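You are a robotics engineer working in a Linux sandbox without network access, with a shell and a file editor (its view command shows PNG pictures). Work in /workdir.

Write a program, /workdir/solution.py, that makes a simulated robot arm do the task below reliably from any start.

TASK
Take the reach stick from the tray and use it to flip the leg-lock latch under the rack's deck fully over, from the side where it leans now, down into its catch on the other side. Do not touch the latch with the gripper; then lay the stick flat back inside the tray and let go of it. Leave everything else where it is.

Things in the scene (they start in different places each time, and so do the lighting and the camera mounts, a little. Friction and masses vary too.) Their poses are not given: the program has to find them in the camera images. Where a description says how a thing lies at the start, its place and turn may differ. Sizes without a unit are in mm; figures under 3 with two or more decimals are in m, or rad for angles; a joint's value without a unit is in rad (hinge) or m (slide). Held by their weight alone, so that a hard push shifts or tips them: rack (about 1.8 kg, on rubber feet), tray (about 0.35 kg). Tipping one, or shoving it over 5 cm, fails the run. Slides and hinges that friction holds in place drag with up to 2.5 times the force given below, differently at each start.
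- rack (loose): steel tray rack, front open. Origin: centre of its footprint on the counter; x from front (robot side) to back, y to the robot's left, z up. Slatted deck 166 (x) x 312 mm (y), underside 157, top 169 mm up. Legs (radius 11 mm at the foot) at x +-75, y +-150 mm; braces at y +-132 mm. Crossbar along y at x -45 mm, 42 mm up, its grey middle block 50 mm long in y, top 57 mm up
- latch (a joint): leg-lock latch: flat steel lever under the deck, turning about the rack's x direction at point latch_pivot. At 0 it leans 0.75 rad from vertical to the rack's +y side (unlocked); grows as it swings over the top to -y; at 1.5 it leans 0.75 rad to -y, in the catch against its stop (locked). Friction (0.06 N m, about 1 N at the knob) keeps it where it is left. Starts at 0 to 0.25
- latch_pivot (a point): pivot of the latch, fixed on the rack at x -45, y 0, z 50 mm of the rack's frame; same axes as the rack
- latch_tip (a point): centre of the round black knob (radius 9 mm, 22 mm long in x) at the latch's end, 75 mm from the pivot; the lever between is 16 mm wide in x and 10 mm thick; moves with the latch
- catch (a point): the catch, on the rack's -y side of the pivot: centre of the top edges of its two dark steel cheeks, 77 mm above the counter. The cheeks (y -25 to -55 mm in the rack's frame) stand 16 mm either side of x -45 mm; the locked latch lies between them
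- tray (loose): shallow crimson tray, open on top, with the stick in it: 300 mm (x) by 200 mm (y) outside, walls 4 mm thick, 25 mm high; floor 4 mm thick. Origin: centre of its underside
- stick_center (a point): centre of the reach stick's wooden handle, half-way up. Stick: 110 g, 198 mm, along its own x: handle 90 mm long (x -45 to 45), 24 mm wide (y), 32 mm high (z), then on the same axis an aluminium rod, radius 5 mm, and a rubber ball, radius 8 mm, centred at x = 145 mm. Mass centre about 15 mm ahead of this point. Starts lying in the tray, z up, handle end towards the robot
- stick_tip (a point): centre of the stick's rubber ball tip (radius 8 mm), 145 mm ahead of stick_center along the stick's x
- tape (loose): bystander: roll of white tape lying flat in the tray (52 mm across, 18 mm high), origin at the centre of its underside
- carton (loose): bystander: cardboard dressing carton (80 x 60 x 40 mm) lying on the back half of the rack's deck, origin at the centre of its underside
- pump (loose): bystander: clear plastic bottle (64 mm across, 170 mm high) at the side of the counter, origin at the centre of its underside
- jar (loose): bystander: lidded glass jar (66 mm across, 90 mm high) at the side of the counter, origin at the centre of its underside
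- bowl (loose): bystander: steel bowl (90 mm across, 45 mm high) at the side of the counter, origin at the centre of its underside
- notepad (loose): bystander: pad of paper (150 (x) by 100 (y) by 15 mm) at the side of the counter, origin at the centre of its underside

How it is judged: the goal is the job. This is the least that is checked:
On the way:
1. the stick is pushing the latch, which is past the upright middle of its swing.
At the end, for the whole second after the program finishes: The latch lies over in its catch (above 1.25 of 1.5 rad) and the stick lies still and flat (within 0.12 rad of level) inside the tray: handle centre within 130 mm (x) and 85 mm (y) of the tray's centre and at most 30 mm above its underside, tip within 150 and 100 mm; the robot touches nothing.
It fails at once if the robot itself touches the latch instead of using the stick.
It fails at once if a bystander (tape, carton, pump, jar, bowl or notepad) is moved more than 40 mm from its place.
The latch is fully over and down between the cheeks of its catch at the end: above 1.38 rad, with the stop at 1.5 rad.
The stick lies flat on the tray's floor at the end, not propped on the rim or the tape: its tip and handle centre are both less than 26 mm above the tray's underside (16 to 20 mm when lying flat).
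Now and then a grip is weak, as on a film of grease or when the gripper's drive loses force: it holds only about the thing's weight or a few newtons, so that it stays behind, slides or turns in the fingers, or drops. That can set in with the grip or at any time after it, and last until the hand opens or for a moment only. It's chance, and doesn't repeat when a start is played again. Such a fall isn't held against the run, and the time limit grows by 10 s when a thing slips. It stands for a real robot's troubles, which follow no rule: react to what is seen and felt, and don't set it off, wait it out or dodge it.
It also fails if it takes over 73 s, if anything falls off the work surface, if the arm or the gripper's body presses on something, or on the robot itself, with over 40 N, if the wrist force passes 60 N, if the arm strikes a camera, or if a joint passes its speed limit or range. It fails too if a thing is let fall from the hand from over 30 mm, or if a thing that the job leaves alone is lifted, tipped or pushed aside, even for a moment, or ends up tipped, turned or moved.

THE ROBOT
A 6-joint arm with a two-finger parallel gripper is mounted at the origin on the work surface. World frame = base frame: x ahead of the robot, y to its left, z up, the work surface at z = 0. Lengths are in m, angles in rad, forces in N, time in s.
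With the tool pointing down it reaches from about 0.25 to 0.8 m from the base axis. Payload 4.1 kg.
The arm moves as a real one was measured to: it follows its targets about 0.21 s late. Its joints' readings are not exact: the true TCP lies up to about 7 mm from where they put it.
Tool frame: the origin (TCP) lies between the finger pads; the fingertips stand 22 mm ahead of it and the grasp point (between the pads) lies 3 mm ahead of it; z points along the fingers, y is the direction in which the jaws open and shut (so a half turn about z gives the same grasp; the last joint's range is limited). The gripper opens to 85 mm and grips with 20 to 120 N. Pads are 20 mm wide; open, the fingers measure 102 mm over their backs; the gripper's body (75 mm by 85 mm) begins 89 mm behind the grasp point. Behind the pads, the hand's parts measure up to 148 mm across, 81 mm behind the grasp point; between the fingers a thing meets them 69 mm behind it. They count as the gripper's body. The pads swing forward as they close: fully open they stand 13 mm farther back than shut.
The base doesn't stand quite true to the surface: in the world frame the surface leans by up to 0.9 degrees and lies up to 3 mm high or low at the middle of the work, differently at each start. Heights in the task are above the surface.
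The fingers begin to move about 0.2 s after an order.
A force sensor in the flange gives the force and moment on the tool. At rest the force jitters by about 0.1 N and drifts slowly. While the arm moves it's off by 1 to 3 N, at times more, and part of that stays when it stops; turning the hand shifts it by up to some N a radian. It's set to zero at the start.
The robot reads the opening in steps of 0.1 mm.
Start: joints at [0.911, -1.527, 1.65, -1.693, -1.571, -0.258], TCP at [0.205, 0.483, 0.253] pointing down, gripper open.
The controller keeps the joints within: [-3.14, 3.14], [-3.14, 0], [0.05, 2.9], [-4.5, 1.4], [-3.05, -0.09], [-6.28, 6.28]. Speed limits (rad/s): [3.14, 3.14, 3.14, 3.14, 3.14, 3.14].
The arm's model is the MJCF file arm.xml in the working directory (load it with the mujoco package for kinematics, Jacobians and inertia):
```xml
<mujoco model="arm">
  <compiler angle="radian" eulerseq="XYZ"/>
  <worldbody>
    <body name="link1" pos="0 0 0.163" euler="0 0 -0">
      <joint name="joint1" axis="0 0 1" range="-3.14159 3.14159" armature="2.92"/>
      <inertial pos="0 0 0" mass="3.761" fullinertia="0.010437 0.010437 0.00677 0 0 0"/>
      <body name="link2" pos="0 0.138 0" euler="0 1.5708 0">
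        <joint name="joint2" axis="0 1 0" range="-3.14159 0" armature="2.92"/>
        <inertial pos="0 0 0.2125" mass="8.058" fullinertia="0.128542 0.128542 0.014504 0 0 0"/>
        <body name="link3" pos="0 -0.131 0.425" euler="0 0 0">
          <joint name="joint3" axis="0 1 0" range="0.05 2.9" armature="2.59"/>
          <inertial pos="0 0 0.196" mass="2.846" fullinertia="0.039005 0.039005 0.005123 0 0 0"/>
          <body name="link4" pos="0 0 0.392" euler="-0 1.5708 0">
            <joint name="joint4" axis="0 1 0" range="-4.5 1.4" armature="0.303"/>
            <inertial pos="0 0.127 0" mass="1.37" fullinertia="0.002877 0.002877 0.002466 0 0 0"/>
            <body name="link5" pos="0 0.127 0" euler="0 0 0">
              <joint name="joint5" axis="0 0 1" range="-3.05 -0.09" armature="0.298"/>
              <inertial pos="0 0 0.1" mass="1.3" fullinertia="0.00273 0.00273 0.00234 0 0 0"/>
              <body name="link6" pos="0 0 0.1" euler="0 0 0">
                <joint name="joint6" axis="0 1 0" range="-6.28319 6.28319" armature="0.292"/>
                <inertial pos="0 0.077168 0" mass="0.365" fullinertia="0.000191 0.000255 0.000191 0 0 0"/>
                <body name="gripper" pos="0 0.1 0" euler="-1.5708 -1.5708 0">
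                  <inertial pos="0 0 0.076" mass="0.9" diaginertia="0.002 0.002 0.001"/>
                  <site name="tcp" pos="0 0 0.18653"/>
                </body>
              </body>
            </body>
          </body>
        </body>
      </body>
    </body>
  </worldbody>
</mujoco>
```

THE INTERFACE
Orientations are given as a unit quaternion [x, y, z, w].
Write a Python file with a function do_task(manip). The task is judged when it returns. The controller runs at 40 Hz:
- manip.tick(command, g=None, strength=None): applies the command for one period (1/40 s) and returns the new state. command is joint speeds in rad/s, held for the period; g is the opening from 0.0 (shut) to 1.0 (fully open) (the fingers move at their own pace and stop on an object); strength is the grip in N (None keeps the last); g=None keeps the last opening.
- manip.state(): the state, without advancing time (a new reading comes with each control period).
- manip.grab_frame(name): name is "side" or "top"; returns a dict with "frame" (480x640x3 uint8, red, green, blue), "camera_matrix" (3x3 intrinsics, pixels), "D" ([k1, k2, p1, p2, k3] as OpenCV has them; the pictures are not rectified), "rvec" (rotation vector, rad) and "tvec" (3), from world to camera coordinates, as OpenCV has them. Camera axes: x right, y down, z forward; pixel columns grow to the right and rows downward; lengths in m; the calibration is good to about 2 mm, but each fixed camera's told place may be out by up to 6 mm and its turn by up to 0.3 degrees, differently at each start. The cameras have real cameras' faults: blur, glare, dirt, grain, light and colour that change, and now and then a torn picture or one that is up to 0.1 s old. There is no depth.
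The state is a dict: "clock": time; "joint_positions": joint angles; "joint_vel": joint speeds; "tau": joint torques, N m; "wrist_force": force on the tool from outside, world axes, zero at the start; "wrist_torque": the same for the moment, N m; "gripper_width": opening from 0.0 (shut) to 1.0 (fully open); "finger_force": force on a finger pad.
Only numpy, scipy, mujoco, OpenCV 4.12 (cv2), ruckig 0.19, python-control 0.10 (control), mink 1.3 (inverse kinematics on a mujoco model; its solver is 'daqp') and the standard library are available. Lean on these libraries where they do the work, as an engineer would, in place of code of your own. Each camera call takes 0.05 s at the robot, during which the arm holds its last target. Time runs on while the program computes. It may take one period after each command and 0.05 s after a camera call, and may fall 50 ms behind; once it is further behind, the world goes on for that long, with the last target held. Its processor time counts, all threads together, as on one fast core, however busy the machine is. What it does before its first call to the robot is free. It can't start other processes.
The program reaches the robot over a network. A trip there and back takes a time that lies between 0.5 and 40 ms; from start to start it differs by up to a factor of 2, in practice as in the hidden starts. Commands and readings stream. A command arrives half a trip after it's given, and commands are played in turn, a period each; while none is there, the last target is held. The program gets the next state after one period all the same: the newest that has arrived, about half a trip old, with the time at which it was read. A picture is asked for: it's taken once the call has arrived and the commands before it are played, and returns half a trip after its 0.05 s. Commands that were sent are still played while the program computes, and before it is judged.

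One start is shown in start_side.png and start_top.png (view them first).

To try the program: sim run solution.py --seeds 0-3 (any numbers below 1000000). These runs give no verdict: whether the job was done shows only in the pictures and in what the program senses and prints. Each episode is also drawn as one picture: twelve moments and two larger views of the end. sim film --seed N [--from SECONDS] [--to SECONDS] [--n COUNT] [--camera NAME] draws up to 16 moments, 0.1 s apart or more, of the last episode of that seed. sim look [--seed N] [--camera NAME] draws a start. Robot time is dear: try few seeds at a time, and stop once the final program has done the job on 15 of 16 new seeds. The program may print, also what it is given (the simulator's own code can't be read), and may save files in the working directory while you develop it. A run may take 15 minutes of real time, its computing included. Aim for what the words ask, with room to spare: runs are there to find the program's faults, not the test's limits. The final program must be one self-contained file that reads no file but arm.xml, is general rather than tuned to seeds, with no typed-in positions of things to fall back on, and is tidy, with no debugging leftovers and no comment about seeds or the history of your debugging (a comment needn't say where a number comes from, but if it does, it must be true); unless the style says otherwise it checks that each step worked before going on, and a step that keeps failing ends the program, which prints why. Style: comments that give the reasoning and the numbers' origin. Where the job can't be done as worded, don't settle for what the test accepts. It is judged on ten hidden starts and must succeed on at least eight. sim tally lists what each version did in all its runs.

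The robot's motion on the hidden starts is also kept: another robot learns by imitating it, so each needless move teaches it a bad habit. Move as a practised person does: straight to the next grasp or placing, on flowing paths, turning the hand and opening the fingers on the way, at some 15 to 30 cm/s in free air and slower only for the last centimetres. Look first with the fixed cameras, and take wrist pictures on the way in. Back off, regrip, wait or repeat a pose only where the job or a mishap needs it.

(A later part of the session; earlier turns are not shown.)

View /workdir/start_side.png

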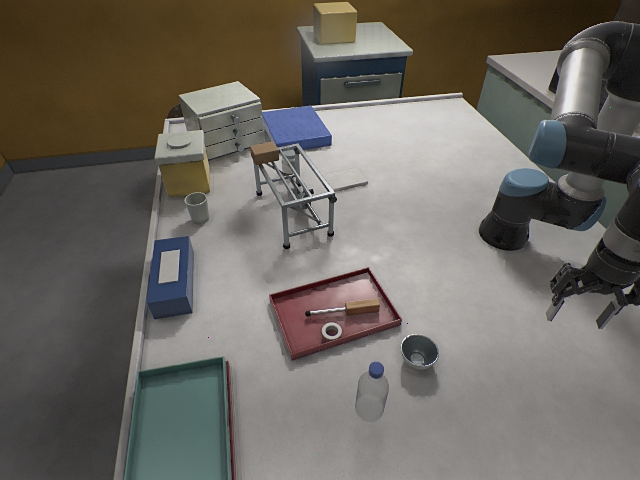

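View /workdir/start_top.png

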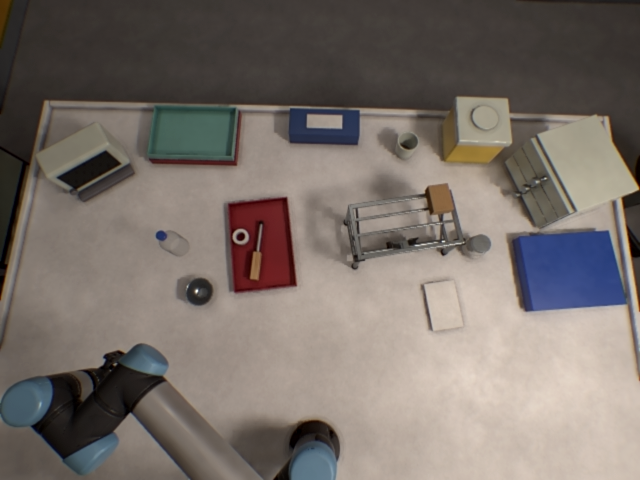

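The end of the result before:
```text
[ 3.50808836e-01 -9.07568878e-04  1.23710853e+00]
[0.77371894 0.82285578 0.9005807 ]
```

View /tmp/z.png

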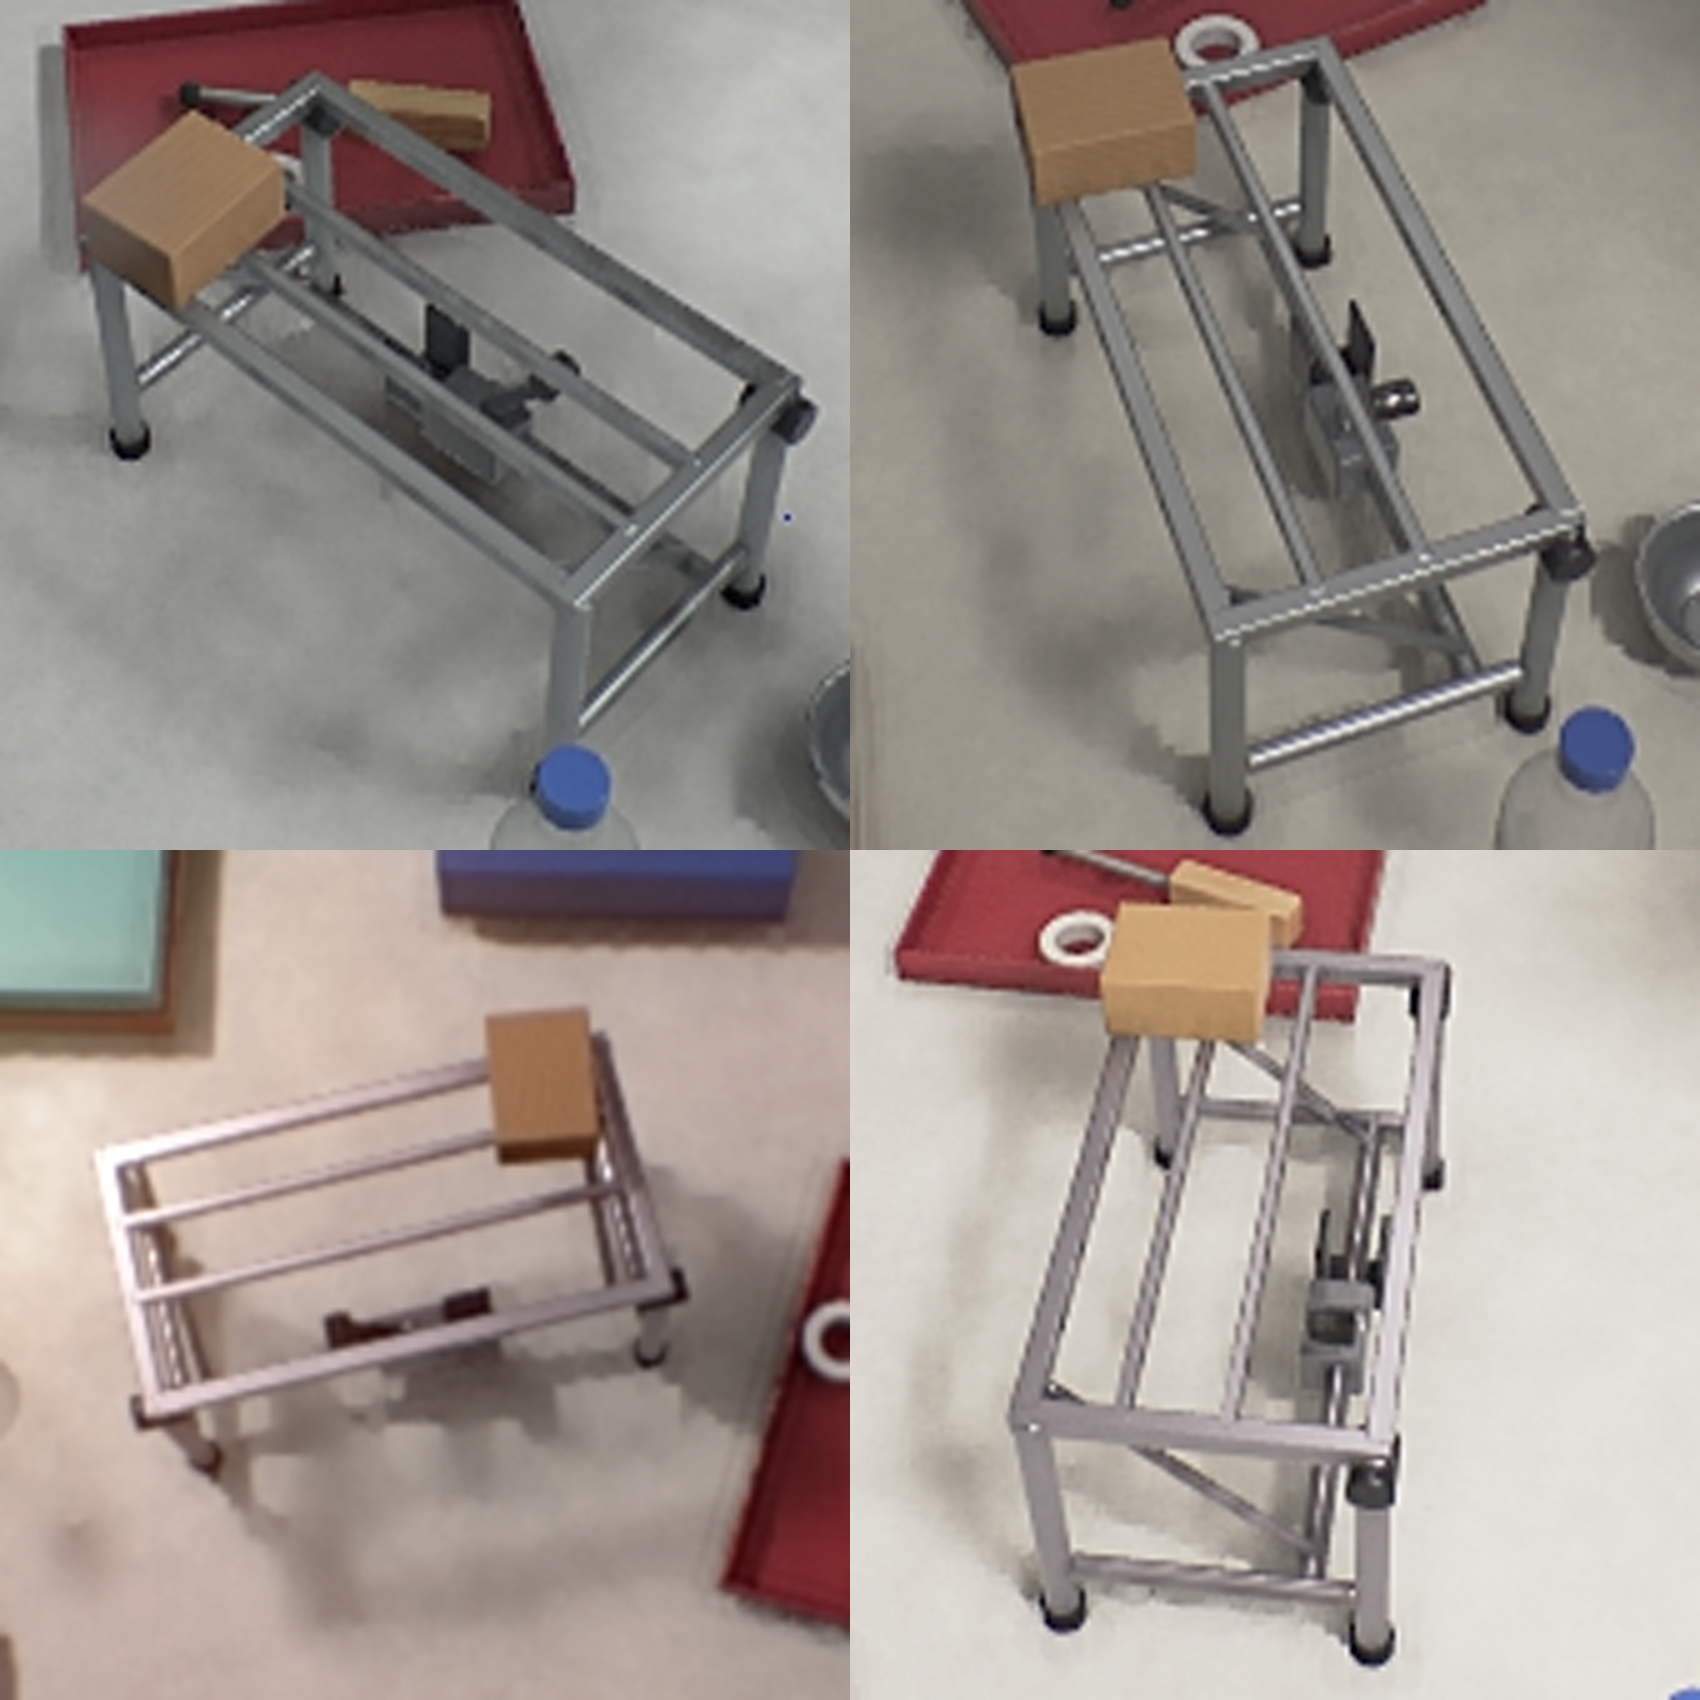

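```bash
cd /workdir; cat > dev/p1.py <<'E'
import pickle,cv2,numpy as np,time
cv2.setNumThreads(1)
def load(s,n):
    d=pickle.load(open(f'data/s{s}.pkl','rb'))[n]
    f=d[0];im=np.median([x['frame'] for x in d[:3]],0).astype(np.uint8)
    im=cv2.undistort(im,f['camera_matrix'],f['D'])
    return im,f['camera_matrix'],cv2.Rodrigues(f['rvec'])[0],f['tvec']
def plan(im,K,R,t,z,o,res,shape,yaw=0):
    c,s=np.cos(yaw),np.sin(yaw)
    A=np.array([[c*res,-s*res,o[0]],[s*res,c*res,o[1]],[0,0,z]])
    M=R@A;M[:,2]+=t
    return cv2.warpPerspective(im,K@M,shape,flags=cv2.INTER_CUBIC|cv2.WARP_INVERSE_MAP)
def coarse(im,K,R,t):
    res=.003;o=(.25,-.55)
    p=plan(im,K,R,t,.165,o,res,(220,366))
    g=np.log(cv2.GaussianBlur(p.astype(np.float32).mean(2),(0,0),.7)+10)
    gx,gy=cv2.Sobel(g,-1,1,0)/8,cv2.Sobel(g,-1,0,1)/8
    m=gx*gx+gy*gy+.02**2
    c2,s2=cv2.GaussianBlur((gx*gx-gy*gy)/m,(0,0),1.2),cv2.GaussianBlur(2*gx*gy/m,(0,0),1.2)
    best=[]
    for yaw in np.radians(np.arange(-60,61,3)):
        Rz=np.array([[np.cos(yaw),-np.sin(yaw)],[np.sin(yaw),np.cos(yaw)]])
        T=np.zeros((125,125),np.float32)
        for a,b,v in [((x,-.15),(x,.15),1) for x in(-.075,-.025,.025,.075)]+[((-.075,y),(.075,y),-1) for y in(-.15,.15)]:
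            cv2.line(T,*[tuple(np.round((Rz@e/res+62)*16).astype(int)) for e in(a,b)],v,1,8,4)
        r=cv2.matchTemplate(c2*np.float32(np.cos(2*yaw))+s2*np.float32(np.sin(2*yaw)),T,cv2.TM_CCORR)/np.abs(T).sum()
        _,v,_,l=cv2.minMaxLoc(r);best.append((v,o[0]+(l[0]+62)*res,o[1]+(l[1]+62)*res,yaw))
    return max(best)
if __name__=='__main__':
  ims=[]
  for s in range(14):
    a=load(s,'top');t0=time.time();v,x,y,yaw=coarse(*a);print(s,np.round([v,x,y,np.degrees(yaw)],3),time.time()-t0)
    c,sn=np.cos(yaw),np.sin(yaw)
    o=np.array([x,y])+np.array([[c,-sn],[sn,c]])@[-.12,-.2]
    p=plan(*a,.169,o,.001,(240,400),yaw)[:,:,::-1].copy()
    for X in(-83,83,-25,25):cv2.line(p,(120+X,0),(120+X,30),(0,255,0));cv2.line(p,(120+X,370),(120+X,400),(0,255,0))
    for Y in(-156,156):cv2.line(p,(0,200+Y),(25,200+Y),(0,255,0))
    ims.append(p)
  cv2.imwrite('/tmp/z.png',np.vstack([np.hstack(ims[:7]),np.hstack(ims[7:])]))
E
python dev/p1.py
```

View /tmp/z.png

```text
0 [  0.433   0.655  -0.115 -30.   ] 0.03639483451843262
1 [ 0.497  0.607  0.236 33.   ] 0.03493642807006836
2 [  0.521   0.607  -0.286 -39.   ] 0.038703203201293945
3 [ 0.551  0.709  0.131 15.   ] 0.03588581085205078
4 [  0.409   0.67   -0.226 -24.   ] 0.03452491760253906
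5 [  0.451   0.67    0.185 -18.   ] 0.03358817100524902
6 [ 0.445  0.649 -0.214 -9.   ] 0.03856825828552246
7 [  0.5     0.649   0.161 -30.   ] 0.03676152229309082
8 [ 0.465  0.628 -0.274 -6.   ] 0.03411221504211426
9 [0.445 0.682 0.266 9.   ] 0.037954092025756836
10 [  0.448   0.658  -0.271 -18.   ] 0.03807997703552246
11 [  0.361   0.553  -0.31  -12.   ] 0.03443288803100586
12 [ 0.5    0.616  0.287 18.   ] 0.03292727470397949
13 [0.497 0.613 0.227 0.   ] 0.03711509704589844
```

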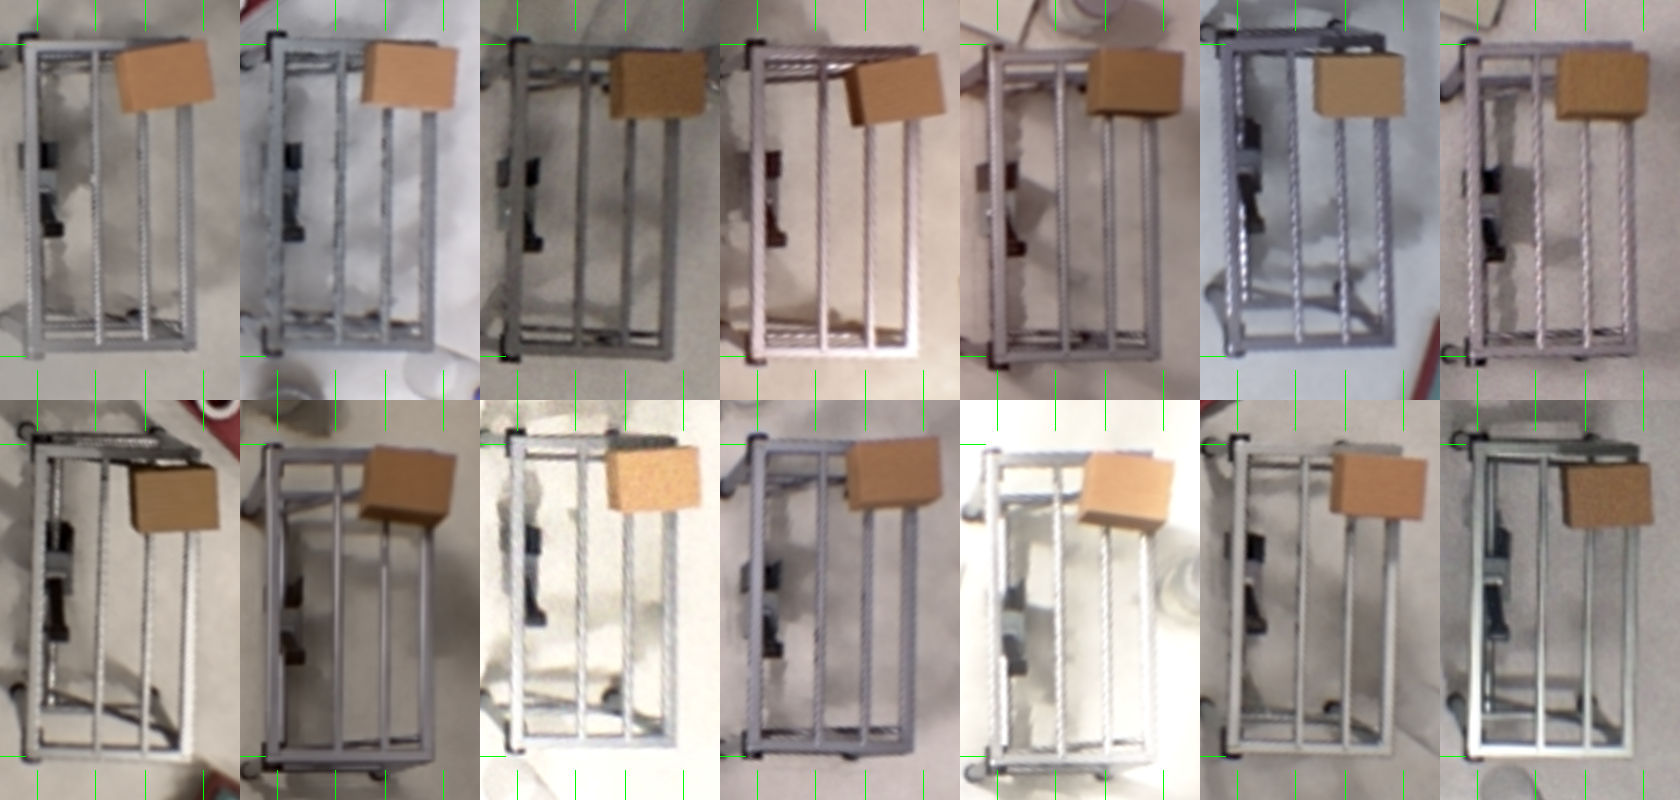

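```bash
cd /workdir; cat > dev/p2.py <<'E'
import sys;sys.path.insert(0,'dev')
from p1 import *
def feats(im,K,R,t):
    p=plan(im,K,R,t,0,(.3,-.4),.01,(45,80)).reshape(-1,3)
    w=np.median(p,0)
    f=cv2.GaussianBlur(im.astype(np.float32),(0,0),.6)/w
    s=f.sum(2)/3+.08
    red=(f[...,0]-f[...,1])/s; yel=(f[...,1]-f[...,2])/s
    return f,red,yel
for n in('top','side'):
  rows=[]
  for s in range(14):
    a=load(s,'top');f,red,yel=feats(*a)
    m=(plan(red,*a[1:],.01,(.35,-.45),.003,(150,300))>.7).astype(np.uint8)
    k,l,st,c=cv2.connectedComponentsWithStats(m);i=1+st[1:,4].argmax();c=c[i]*.003+(.35,-.45)
    a=load(s,n);f,red,yel=feats(*a)
    v=[plan(np.float32(x),*a[1:],.02,c-(.18,.14),.002,(180,140)) for x in(f,red,yel)]
    o=np.vstack([v[0][:,:,::-1]*190,cv2.cvtColor(v[1]*160,cv2.COLOR_GRAY2BGR),cv2.cvtColor(v[2]*300+80,cv2.COLOR_GRAY2BGR)])
    rows.append(o.clip(0,255).astype(np.uint8));print(s,n,c.round(3),np.percentile(v[1],80).round(2),np.percentile(v[2],[20,99]).round(2))
  cv2.imwrite(f'/tmp/z{n}.png',cv2.resize(np.vstack([np.hstack(rows[:7]),np.hstack(rows[7:])]),None,fx=1.4,fy=1.4))
E
python dev/p2.py
```

View /tmp/ztop.png

View /tmp/zside.png

```text
0 top [0.679 0.284] 0.7 [-0.09  0.09]
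1 top [ 0.606 -0.084] 0.81 [-0.08  0.23]
2 top [0.638 0.106] 0.95 [-0.08  0.24]
3 top [ 0.637 -0.221] 0.93 [-0.1   0.23]
4 top [0.67  0.144] 0.95 [-0.07  0.24]
5 top [ 0.646 -0.221] 0.89 [-0.11  0.21]
6 top [0.625 0.135] 1.04 [-0.1   0.23]
7 top [ 0.64  -0.164] 0.83 [-0.08  0.22]
8 top [0.678 0.127] 1.03 [-0.1   0.22]
9 top [ 0.651 -0.14 ] 0.82 [-0.09  0.19]
10 top [0.654 0.08 ] 0.89 [-0.11  0.21]
Traceback (most recent call last):
  File "/workdir/dev/p2.py", line 15, in <module>
    k,l,st,c=cv2.connectedComponentsWithStats(m);i=1+st[1:,4].argmax();c=c[i]*.003+(.35,-.45)
                                                     ~~~~~~~~~~~~~~~^^
ValueError: attempt to get argmax of an empty sequence
```

```text
The path /tmp/ztop.png does not exist. Please provide a valid path.
```

```text
The path /tmp/zside.png does not exist. Please provide a valid path.
```

```bash
cd /workdir; sed -i 's/>.7)/>.35)/' dev/p2.py; python dev/p2.py
```

View /tmp/ztop.png

View /tmp/zside.png

```text
0 top [0.654 0.282] 0.7 [-0.09  0.09]
1 top [ 0.605 -0.082] 0.81 [-0.08  0.23]
2 top [0.637 0.106] 0.95 [-0.08  0.24]
3 top [ 0.634 -0.22 ] 0.93 [-0.1   0.23]
4 top [0.668 0.145] 0.95 [-0.07  0.24]
5 top [ 0.645 -0.22 ] 0.89 [-0.11  0.21]
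6 top [0.625 0.134] 1.04 [-0.1   0.23]
7 top [ 0.659 -0.146] 0.84 [-0.08  0.22]
8 top [0.677 0.128] 1.03 [-0.1   0.22]
9 top [ 0.648 -0.14 ] 0.82 [-0.09  0.19]
10 top [0.652 0.08 ] 0.89 [-0.11  0.21]
11 top [0.62  0.099] 0.58 [-0.05  0.19]
12 top [ 0.667 -0.062] 0.87 [-0.09  0.19]
13 top [ 0.635 -0.145] 0.83 [-0.08  0.24]
0 side [0.654 0.282] 0.66 [-0.09  0.16]
1 side [ 0.605 -0.082] 0.73 [-0.07  0.21]
2 side [0.637 0.106] 0.76 [-0.07  0.23]
3 side [ 0.634 -0.22 ] 0.79 [-0.09  0.2 ]
4 side [0.668 0.145] 0.68 [-0.05  0.23]
5 side [ 0.645 -0.22 ] 0.78 [-0.07  0.24]
6 side [0.625 0.134] 0.66 [-0.07  0.21]
7 side [ 0.659 -0.146] 0.64 [-0.02  0.22]
8 side [0.677 0.128] 0.55 [-0.07  0.15]
9 side [ 0.648 -0.14 ] 0.67 [-0.09  0.18]
10 side [0.652 0.08 ] 0.54 [-0.08  0.17]
11 side [0.62  0.099] 0.57 [-0.07  0.19]
12 side [ 0.667 -0.062] 0.3 [-0.04  0.2 ]
13 side [ 0.635 -0.145] 0.78 [-0.07  0.23]
```

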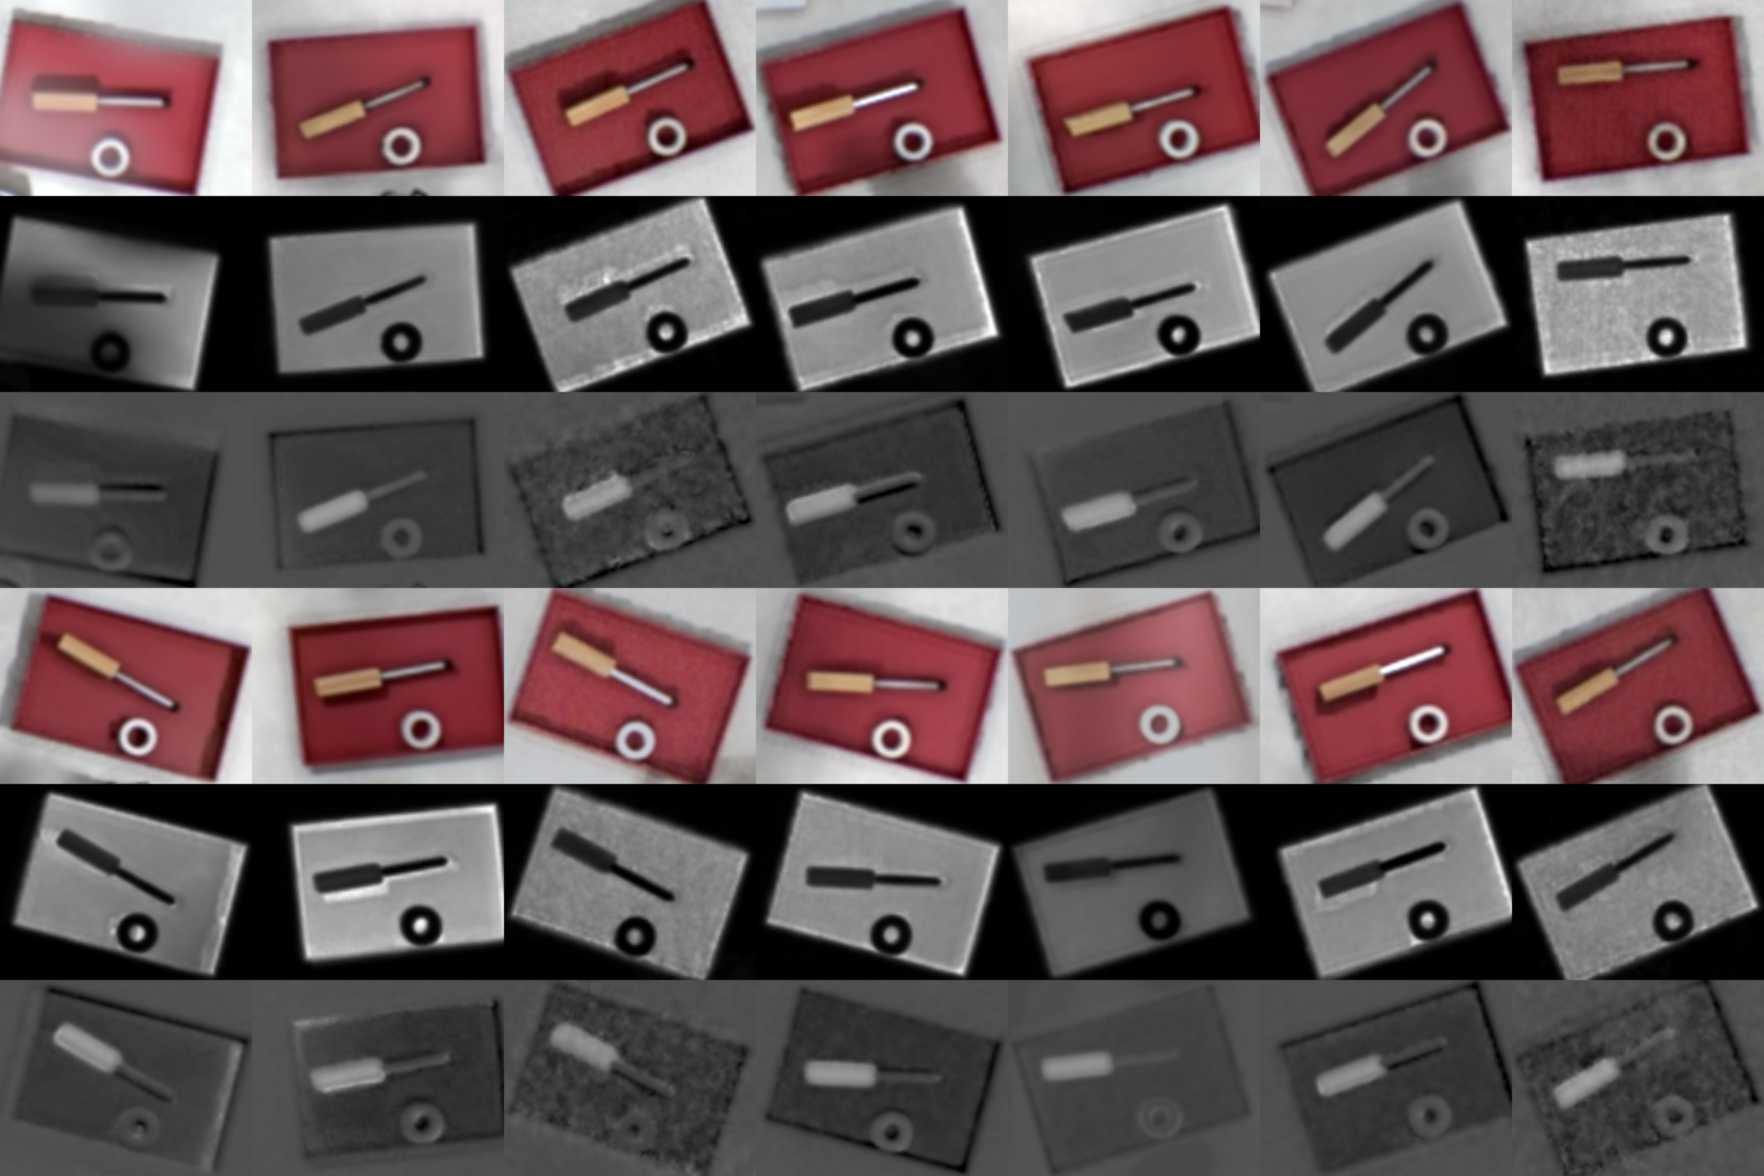

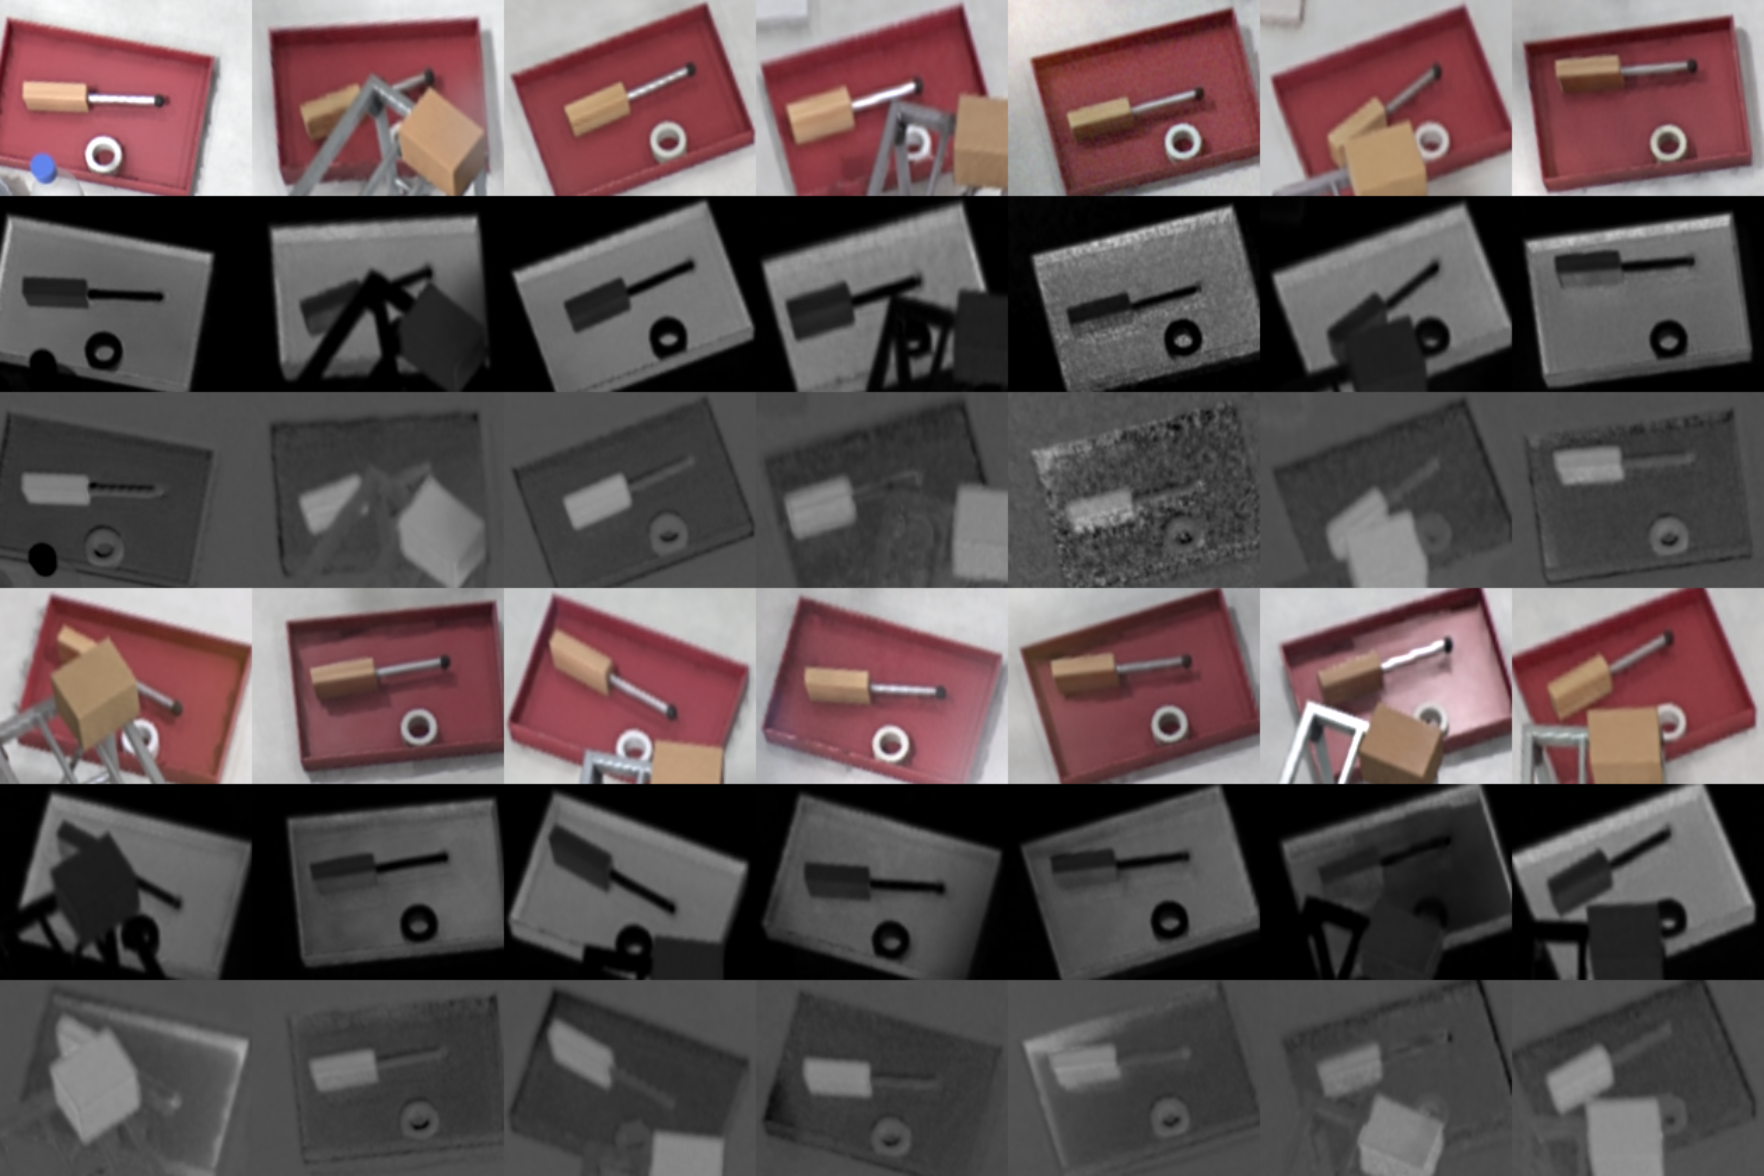

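```bash
cd /workdir; python - <<'E'
import pickle,numpy as np,cv2
for s in range(14):
    d=pickle.load(open(f'data/s{s}.pkl','rb'))
    for n in('top','side'):
        F=np.array([cv2.GaussianBlur(f['frame'].mean(2),(0,0),1) for f in d[n]]);m=np.median(F,0)
        print(s,n,[ (round(f.mean()),round(np.abs(f/f.mean()-m/m.mean()).mean(1).max()*100,1)) for f in F],end='  ')
    print()
E
cat > dev/dyn.py <<'E'
import numpy as np, pickle
def do_task(m):
    L=[]
    def go(v,n,g=None,s=None):
        for i in range(n):
            st=m.tick(v(i/n),g,s);L.append(dict(st,cmd=v(i/n)))
    z=lambda u:np.zeros(6)
    go(z,8)
    go(lambda u:np.array([-.6,-.1,.1,0,0,.8])*np.sin(np.pi*u)**2,60,.7,80)
    go(z,25,0.)
    go(lambda u:np.array([-.05,0,0,0,0,0]),30)
    go(z,25,.7)
    pickle.dump(L,open('data/dyn.pkl','wb'))
E
sim run dev/dyn.py --seeds 0; python - <<'E'
import pickle,numpy as np
L=pickle.load(open('/workdir/data/dyn.pkl','rb'))
q=np.array([l['joint_positions'] for l in L]);c=np.cumsum([l['cmd'] for l in L],0)/40
np.set_printoptions(precision=4,suppress=True,linewidth=200)
for i in range(0,len(L),2): print(i,round(L[i]['clock'],3),c[i,0].round(4),(q[i,0]-q[0,0]).round(4),round(L[i]['gripper_width'],3),round(L[i]['finger_force'],1),L[i]['wrist_force'].round(2),L[i]['wrist_torque'].round(3))
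print(c[-1]-(q[-1]-q[0]))
E
```

```text
0 top [(130, np.float64(0.0)), (130, np.float64(0.0)), (129, np.float64(0.2)), (149, np.float64(2.7))]  0 side [(112, np.float64(0.2)), (113, np.float64(0.3)), (111, np.float64(0.2)), (112, np.float64(0.2))]  
1 top [(154, np.float64(0.1)), (154, np.float64(0.1)), (154, np.float64(0.1)), (154, np.float64(0.1))]  1 side [(118, np.float64(4.4)), (121, np.float64(2.8)), (119, np.float64(3.0)), (120, np.float64(4.0))]  
2 top [(109, np.float64(4.0)), (112, np.float64(1.9)), (144, np.float64(4.6)), (108, np.float64(3.5))]  2 side [(110, np.float64(0.4)), (108, np.float64(0.3)), (108, np.float64(0.2)), (108, np.float64(0.3))]  
3 top [(119, np.float64(0.4)), (119, np.float64(0.4)), (93, np.float64(4.5)), (153, np.float64(6.5))]  3 side [(84, np.float64(0.4)), (84, np.float64(0.4)), (84, np.float64(0.3)), (84, np.float64(0.5))]  
4 top [(118, np.float64(3.9)), (109, np.float64(9.2)), (143, np.float64(3.0)), (150, np.float64(8.7))]  4 side [(80, np.float64(4.6)), (80, np.float64(2.6)), (79, np.float64(2.9)), (78, np.float64(4.5))]  
5 top [(155, np.float64(2.4)), (126, np.float64(2.9)), (121, np.float64(3.4)), (155, np.float64(2.4))]  5 side [(154, np.float64(0.6)), (154, np.float64(0.4)), (150, np.float64(1.6)), (154, np.float64(0.5))]  
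6 top [(109, np.float64(7.2)), (125, np.float64(1.3)), (126, np.float64(3.3)), (126, np.float64(4.0))]  6 side [(122, np.float64(8.1)), (124, np.float64(4.9)), (125, np.float64(4.4)), (126, np.float64(9.5))]  
7 top [(141, np.float64(3.5)), (115, np.float64(0.3)), (96, np.float64(3.1)), (115, np.float64(0.3))]  7 side [(125, np.float64(2.4)), (128, np.float64(1.6)), (128, np.float64(2.9)), (122, np.float64(3.9))]  
8 top [(110, np.float64(8.7)), (110, np.float64(2.8)), (110, np.float64(2.7)), (107, np.float64(8.7))]  8 side [(111, np.float64(0.2)), (103, np.float64(0.5)), (111, np.float64(0.2)), (112, np.float64(0.3))]  
9 top [(191, np.float64(1.3)), (191, np.float64(1.4)), (174, np.float64(5.6)), (191, np.float64(1.7))]  9 side [(107, np.float64(1.6)), (106, np.float64(0.8)), (106, np.float64(0.8)), (107, np.float64(1.5))]  
10 top [(147, np.float64(0.7)), (155, np.float64(2.2)), (139, np.float64(0.8)), (139, np.float64(1.1))]  10 side [(89, np.float64(11.8)), (90, np.float64(6.7)), (92, np.float64(5.5)), (93, np.float64(12.4))]  
11 top [(196, np.float64(8.6)), (210, np.float64(15.8)), (212, np.float64(7.4)), (218, np.float64(21.2))]  11 side [(108, np.float64(28.1)), (113, np.float64(13.7)), (113, np.float64(18.0)), (118, np.float64(25.5))]  
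12 top [(141, np.float64(0.7)), (147, np.float64(0.7)), (107, np.float64(6.3)), (169, np.float64(6.5))]  12 side [(81, np.float64(13.4)), (79, np.float64(8.2)), (79, np.float64(9.0)), (86, np.float64(13.6))]  
13 top [(104, np.float64(1.1)), (117, np.float64(3.8)), (108, np.float64(1.0)), (100, np.float64(2.7))]  13 side [(78, np.float64(0.4)), (80, np.float64(0.5)), (79, np.float64(0.3)), (78, np.float64(0.4))]  
seed 0: ran (5.0 s)
  peaks (forces smoothed over 0.04 s; joint_speed as a share of its limit): {'wrist_N': 0.7, 'joint_speed': 0.24}
seed 0 drawn, picture: /workdir/pics/film_15_0.png
1 run
0 0.025 0.0 0.0 1.0 0.0 [ 0.07 -0.09  0.05] [-0.002  0.001  0.007]
2 0.075 0.0 0.0001 1.0 0.0 [-0.04  0.02 -0.22] [-0. -0.  0.]
4 0.125 0.0 0.0 1.0 0.0 [ 0.1  -0.13  0.11] [ 0.004 -0.006 -0.001]
6 0.175 0.0 0.0 1.0 0.0 [0.04 0.12 0.04] [-0.004 -0.006  0.003]
8 0.225 0.0 0.0 1.0 0.0 [ 0.3   0.03 -0.2 ] [-0.001 -0.004 -0.001]
10 0.275 -0.0002 0.0 1.0 0.0 [0.02 0.05 0.12] [-0.001 -0.002 -0.003]
12 0.325 -0.0012 -0.0 1.0 0.0 [-0.08  0.17  0.07] [-0.004  0.    -0.001]
14 0.375 -0.0037 -0.0002 1.0 0.0 [-0.16 -0.01  0.27] [ 0.006  0.013 -0.003]
16 0.425 -0.0081 -0.0006 0.971 0.0 [-0.32  0.06 -0.08] [ 0.011  0.011 -0.001]
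18 0.475 -0.0149 -0.0017 0.886 0.0 [-0.22 -0.1  -1.09] [0.026 0.028 0.002]
20 0.525 -0.0245 -0.0039 0.799 0.0 [-0.66  0.23 -1.05] [0.025 0.049 0.004]
22 0.575 -0.0372 -0.0076 0.715 0.0 [-0.9   1.09 -1.43] [0.042 0.064 0.002]
24 0.625 -0.053 -0.0131 0.7 0.0 [-1.04  0.42 -0.36] [0.037 0.063 0.002]
26 0.675 -0.0719 -0.0211 0.7 0.0 [-1.57  0.95 -0.21] [ 0.056  0.087 -0.002]
28 0.725 -0.0937 -0.0316 0.7 0.0 [-0.77  0.19 -0.48] [ 0.064  0.068 -0.   ]
30 0.775 -0.1181 -0.0447 0.7 0.0 [-1.51  0.82  0.13] [0.069 0.086 0.002]
32 0.825 -0.1447 -0.0608 0.7 0.0 [-0.65  0.3  -0.05] [ 0.064  0.052 -0.005]
34 0.875 -0.1731 -0.0795 0.7 0.0 [-0.02  0.74 -0.42] [ 0.073  0.05  -0.002]
36 0.925 -0.2025 -0.1008 0.7 0.0 [ 0.7   0.09 -1.09] [ 0.05   0.003 -0.012]
38 0.975 -0.2325 -0.1245 0.7 0.0 [ 0.33  0.08 -0.39] [ 0.052 -0.015 -0.011]
40 1.025 -0.2623 -0.1501 0.7 0.0 [ 3.36  0.68 -0.33] [ 0.042 -0.054 -0.017]
42 1.075 -0.2913 -0.1772 0.7 0.0 [ 1.49  0.26 -0.1 ] [ 0.006 -0.054 -0.012]
44 1.125 -0.3188 -0.2051 0.7 0.0 [ 2.43 -0.21 -0.08] [-0.002 -0.099 -0.021]
46 1.175 -0.3444 -0.2334 0.7 0.0 [ 3.17 -1.79 -0.29] [-0.028 -0.13  -0.016]
48 1.225 -0.3676 -0.2616 0.7 0.0 [ 3.61 -1.81 -0.13] [-0.071 -0.151 -0.019]
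50 1.275 -0.388 -0.2889 0.7 0.0 [ 3.23 -2.04  0.17] [-0.08  -0.167 -0.029]
52 1.325 -0.4053 -0.3148 0.7 0.0 [ 3.3  -2.42 -0.23] [-0.117 -0.179 -0.03 ]
54 1.375 -0.4195 -0.339 0.7 0.0 [ 4.2  -1.97 -1.3 ] [-0.141 -0.191 -0.03 ]
56 1.425 -0.4306 -0.361 0.7 0.0 [ 4.66 -3.   -1.01] [-0.148 -0.21  -0.041]
58 1.475 -0.4388 -0.3804 0.7 0.0 [ 4.26 -3.19 -0.31] [-0.169 -0.199 -0.046]
60 1.525 -0.4444 -0.3972 0.7 0.0 [ 4.14 -3.45  0.36] [-0.184 -0.214 -0.04 ]
62 1.575 -0.4478 -0.4112 0.7 0.0 [ 4.49 -3.45 -0.05] [-0.19  -0.202 -0.043]
64 1.625 -0.4494 -0.4224 0.7 0.0 [ 5.06 -3.45  0.48] [-0.186 -0.215 -0.049]
66 1.675 -0.45 -0.4311 0.7 0.0 [ 4.35 -3.91 -0.29] [-0.18  -0.201 -0.045]
68 1.725 -0.45 -0.4374 0.7 0.0 [ 4.76 -3.55 -0.69] [-0.181 -0.2   -0.049]
70 1.775 -0.45 -0.4418 0.7 0.0 [ 4.85 -3.27 -0.42] [-0.173 -0.197 -0.047]
72 1.825 -0.45 -0.4448 0.7 0.0 [ 5.14 -4.07  0.03] [-0.164 -0.196 -0.057]
74 1.875 -0.45 -0.4467 0.7 0.0 [ 4.59 -3.72 -0.33] [-0.14  -0.174 -0.047]
76 1.925 -0.45 -0.4479 0.671 0.0 [ 5.52 -3.62 -0.74] [-0.144 -0.184 -0.047]
78 1.975 -0.45 -0.4487 0.586 0.0 [ 5.01 -3.79 -0.52] [-0.126 -0.182 -0.054]
80 2.025 -0.45 -0.4492 0.499 0.0 [ 4.78 -3.14 -0.78] [-0.131 -0.177 -0.05 ]
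82 2.075 -0.45 -0.4495 0.411 0.0 [ 5.   -3.52 -0.9 ] [-0.127 -0.175 -0.052]
84 2.125 -0.45 -0.4497 0.323 0.0 [ 4.53 -3.53 -0.98] [-0.128 -0.172 -0.046]
86 2.175 -0.45 -0.4498 0.236 0.0 [ 4.61 -3.44 -0.93] [-0.128 -0.17  -0.052]
88 2.225 -0.45 -0.4499 0.148 0.0 [ 4.51 -3.15 -0.7 ] [-0.129 -0.16  -0.048]
90 2.275 -0.45 -0.4499 0.06 0.0 [ 4.54 -3.01 -0.84] [-0.122 -0.163 -0.041]
92 2.325 -0.45 -0.45 0.003 0.0 [ 4.66 -3.59 -0.99] [-0.127 -0.156 -0.041]
94 2.375 -0.4525 -0.45 0.0 0.0 [ 4.55 -3.49 -0.84] [-0.118 -0.154 -0.049]
96 2.425 -0.455 -0.4502 0.0 0.0 [ 4.38 -3.19 -0.83] [-0.115 -0.152 -0.051]
98 2.475 -0.4575 -0.4509 0.0 0.0 [ 4.46 -3.5  -1.02] [-0.109 -0.152 -0.047]
100 2.525 -0.46 -0.4522 0.0 0.0 [ 4.45 -3.82 -0.55] [-0.123 -0.159 -0.049]
102 2.575 -0.4625 -0.4538 0.0 0.0 [ 4.82 -3.91 -0.29] [-0.132 -0.163 -0.049]
104 2.625 -0.465 -0.4559 0.0 0.0 [ 4.92 -4.15 -0.48] [-0.131 -0.168 -0.045]
106 2.675 -0.4675 -0.458 0.0 0.0 [ 4.78 -3.49 -0.48] [-0.128 -0.161 -0.051]
108 2.725 -0.47 -0.4603 0.0 0.0 [ 4.47 -3.83 -1.16] [-0.147 -0.157 -0.052]
110 2.775 -0.4725 -0.4627 0.0 0.0 [ 4.61 -3.96 -0.86] [-0.139 -0.161 -0.048]
112 2.825 -0.475 -0.4651 0.0 0.0 [ 4.44 -4.04 -0.06] [-0.142 -0.159 -0.044]
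114 2.875 -0.4775 -0.4675 0.0 0.0 [ 4.66 -4.24 -0.56] [-0.142 -0.16  -0.046]
116 2.925 -0.48 -0.47 0.0 0.0 [ 5.32 -4.05 -0.49] [-0.145 -0.176 -0.053]
118 2.975 -0.4825 -0.4725 0.0 0.0 [ 4.72 -3.92 -0.13] [-0.126 -0.17  -0.046]
120 3.025 -0.485 -0.4749 0.0 0.0 [ 4.83 -4.1  -0.24] [-0.14  -0.172 -0.051]
122 3.075 -0.4875 -0.4774 0.0 0.0 [ 5.35 -3.76 -0.46] [-0.137 -0.185 -0.058]
124 3.125 -0.4875 -0.4799 0.0 0.0 [ 5.09 -3.97 -0.81] [-0.156 -0.173 -0.048]
126 3.175 -0.4875 -0.4822 0.0 0.0 [ 4.72 -4.38 -0.64] [-0.165 -0.177 -0.049]
128 3.225 -0.4875 -0.4839 0.0 0.0 [ 4.95 -4.69  0.03] [-0.16  -0.181 -0.053]
130 3.275 -0.4875 -0.4852 0.0 0.0 [ 4.7  -4.02 -0.04] [-0.155 -0.17  -0.049]
132 3.325 -0.4875 -0.486 0.07 0.0 [ 4.73 -4.32 -0.12] [-0.148 -0.17  -0.047]
134 3.375 -0.4875 -0.4865 0.158 0.0 [ 4.33 -4.46 -0.13] [-0.147 -0.167 -0.051]
136 3.425 -0.4875 -0.4869 0.245 0.0 [ 4.5  -4.35 -0.16] [-0.155 -0.156 -0.051]
138 3.475 -0.4875 -0.4872 0.333 0.0 [ 4.41 -4.13  0.14] [-0.141 -0.148 -0.045]
140 3.525 -0.4875 -0.4873 0.421 0.0 [ 4.47 -4.02 -0.23] [-0.141 -0.147 -0.043]
142 3.575 -0.4875 -0.4873 0.508 0.0 [ 4.05 -4.   -0.06] [-0.14  -0.145 -0.042]
144 3.625 -0.4875 -0.4875 0.596 0.0 [ 4.22 -3.97  0.02] [-0.153 -0.142 -0.043]
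146 3.675 -0.4875 -0.4875 0.682 0.0 [ 4.23 -3.7  -0.14] [-0.137 -0.154 -0.041]
[-0.0001  0.      0.      0.      0.      0.0001]
```

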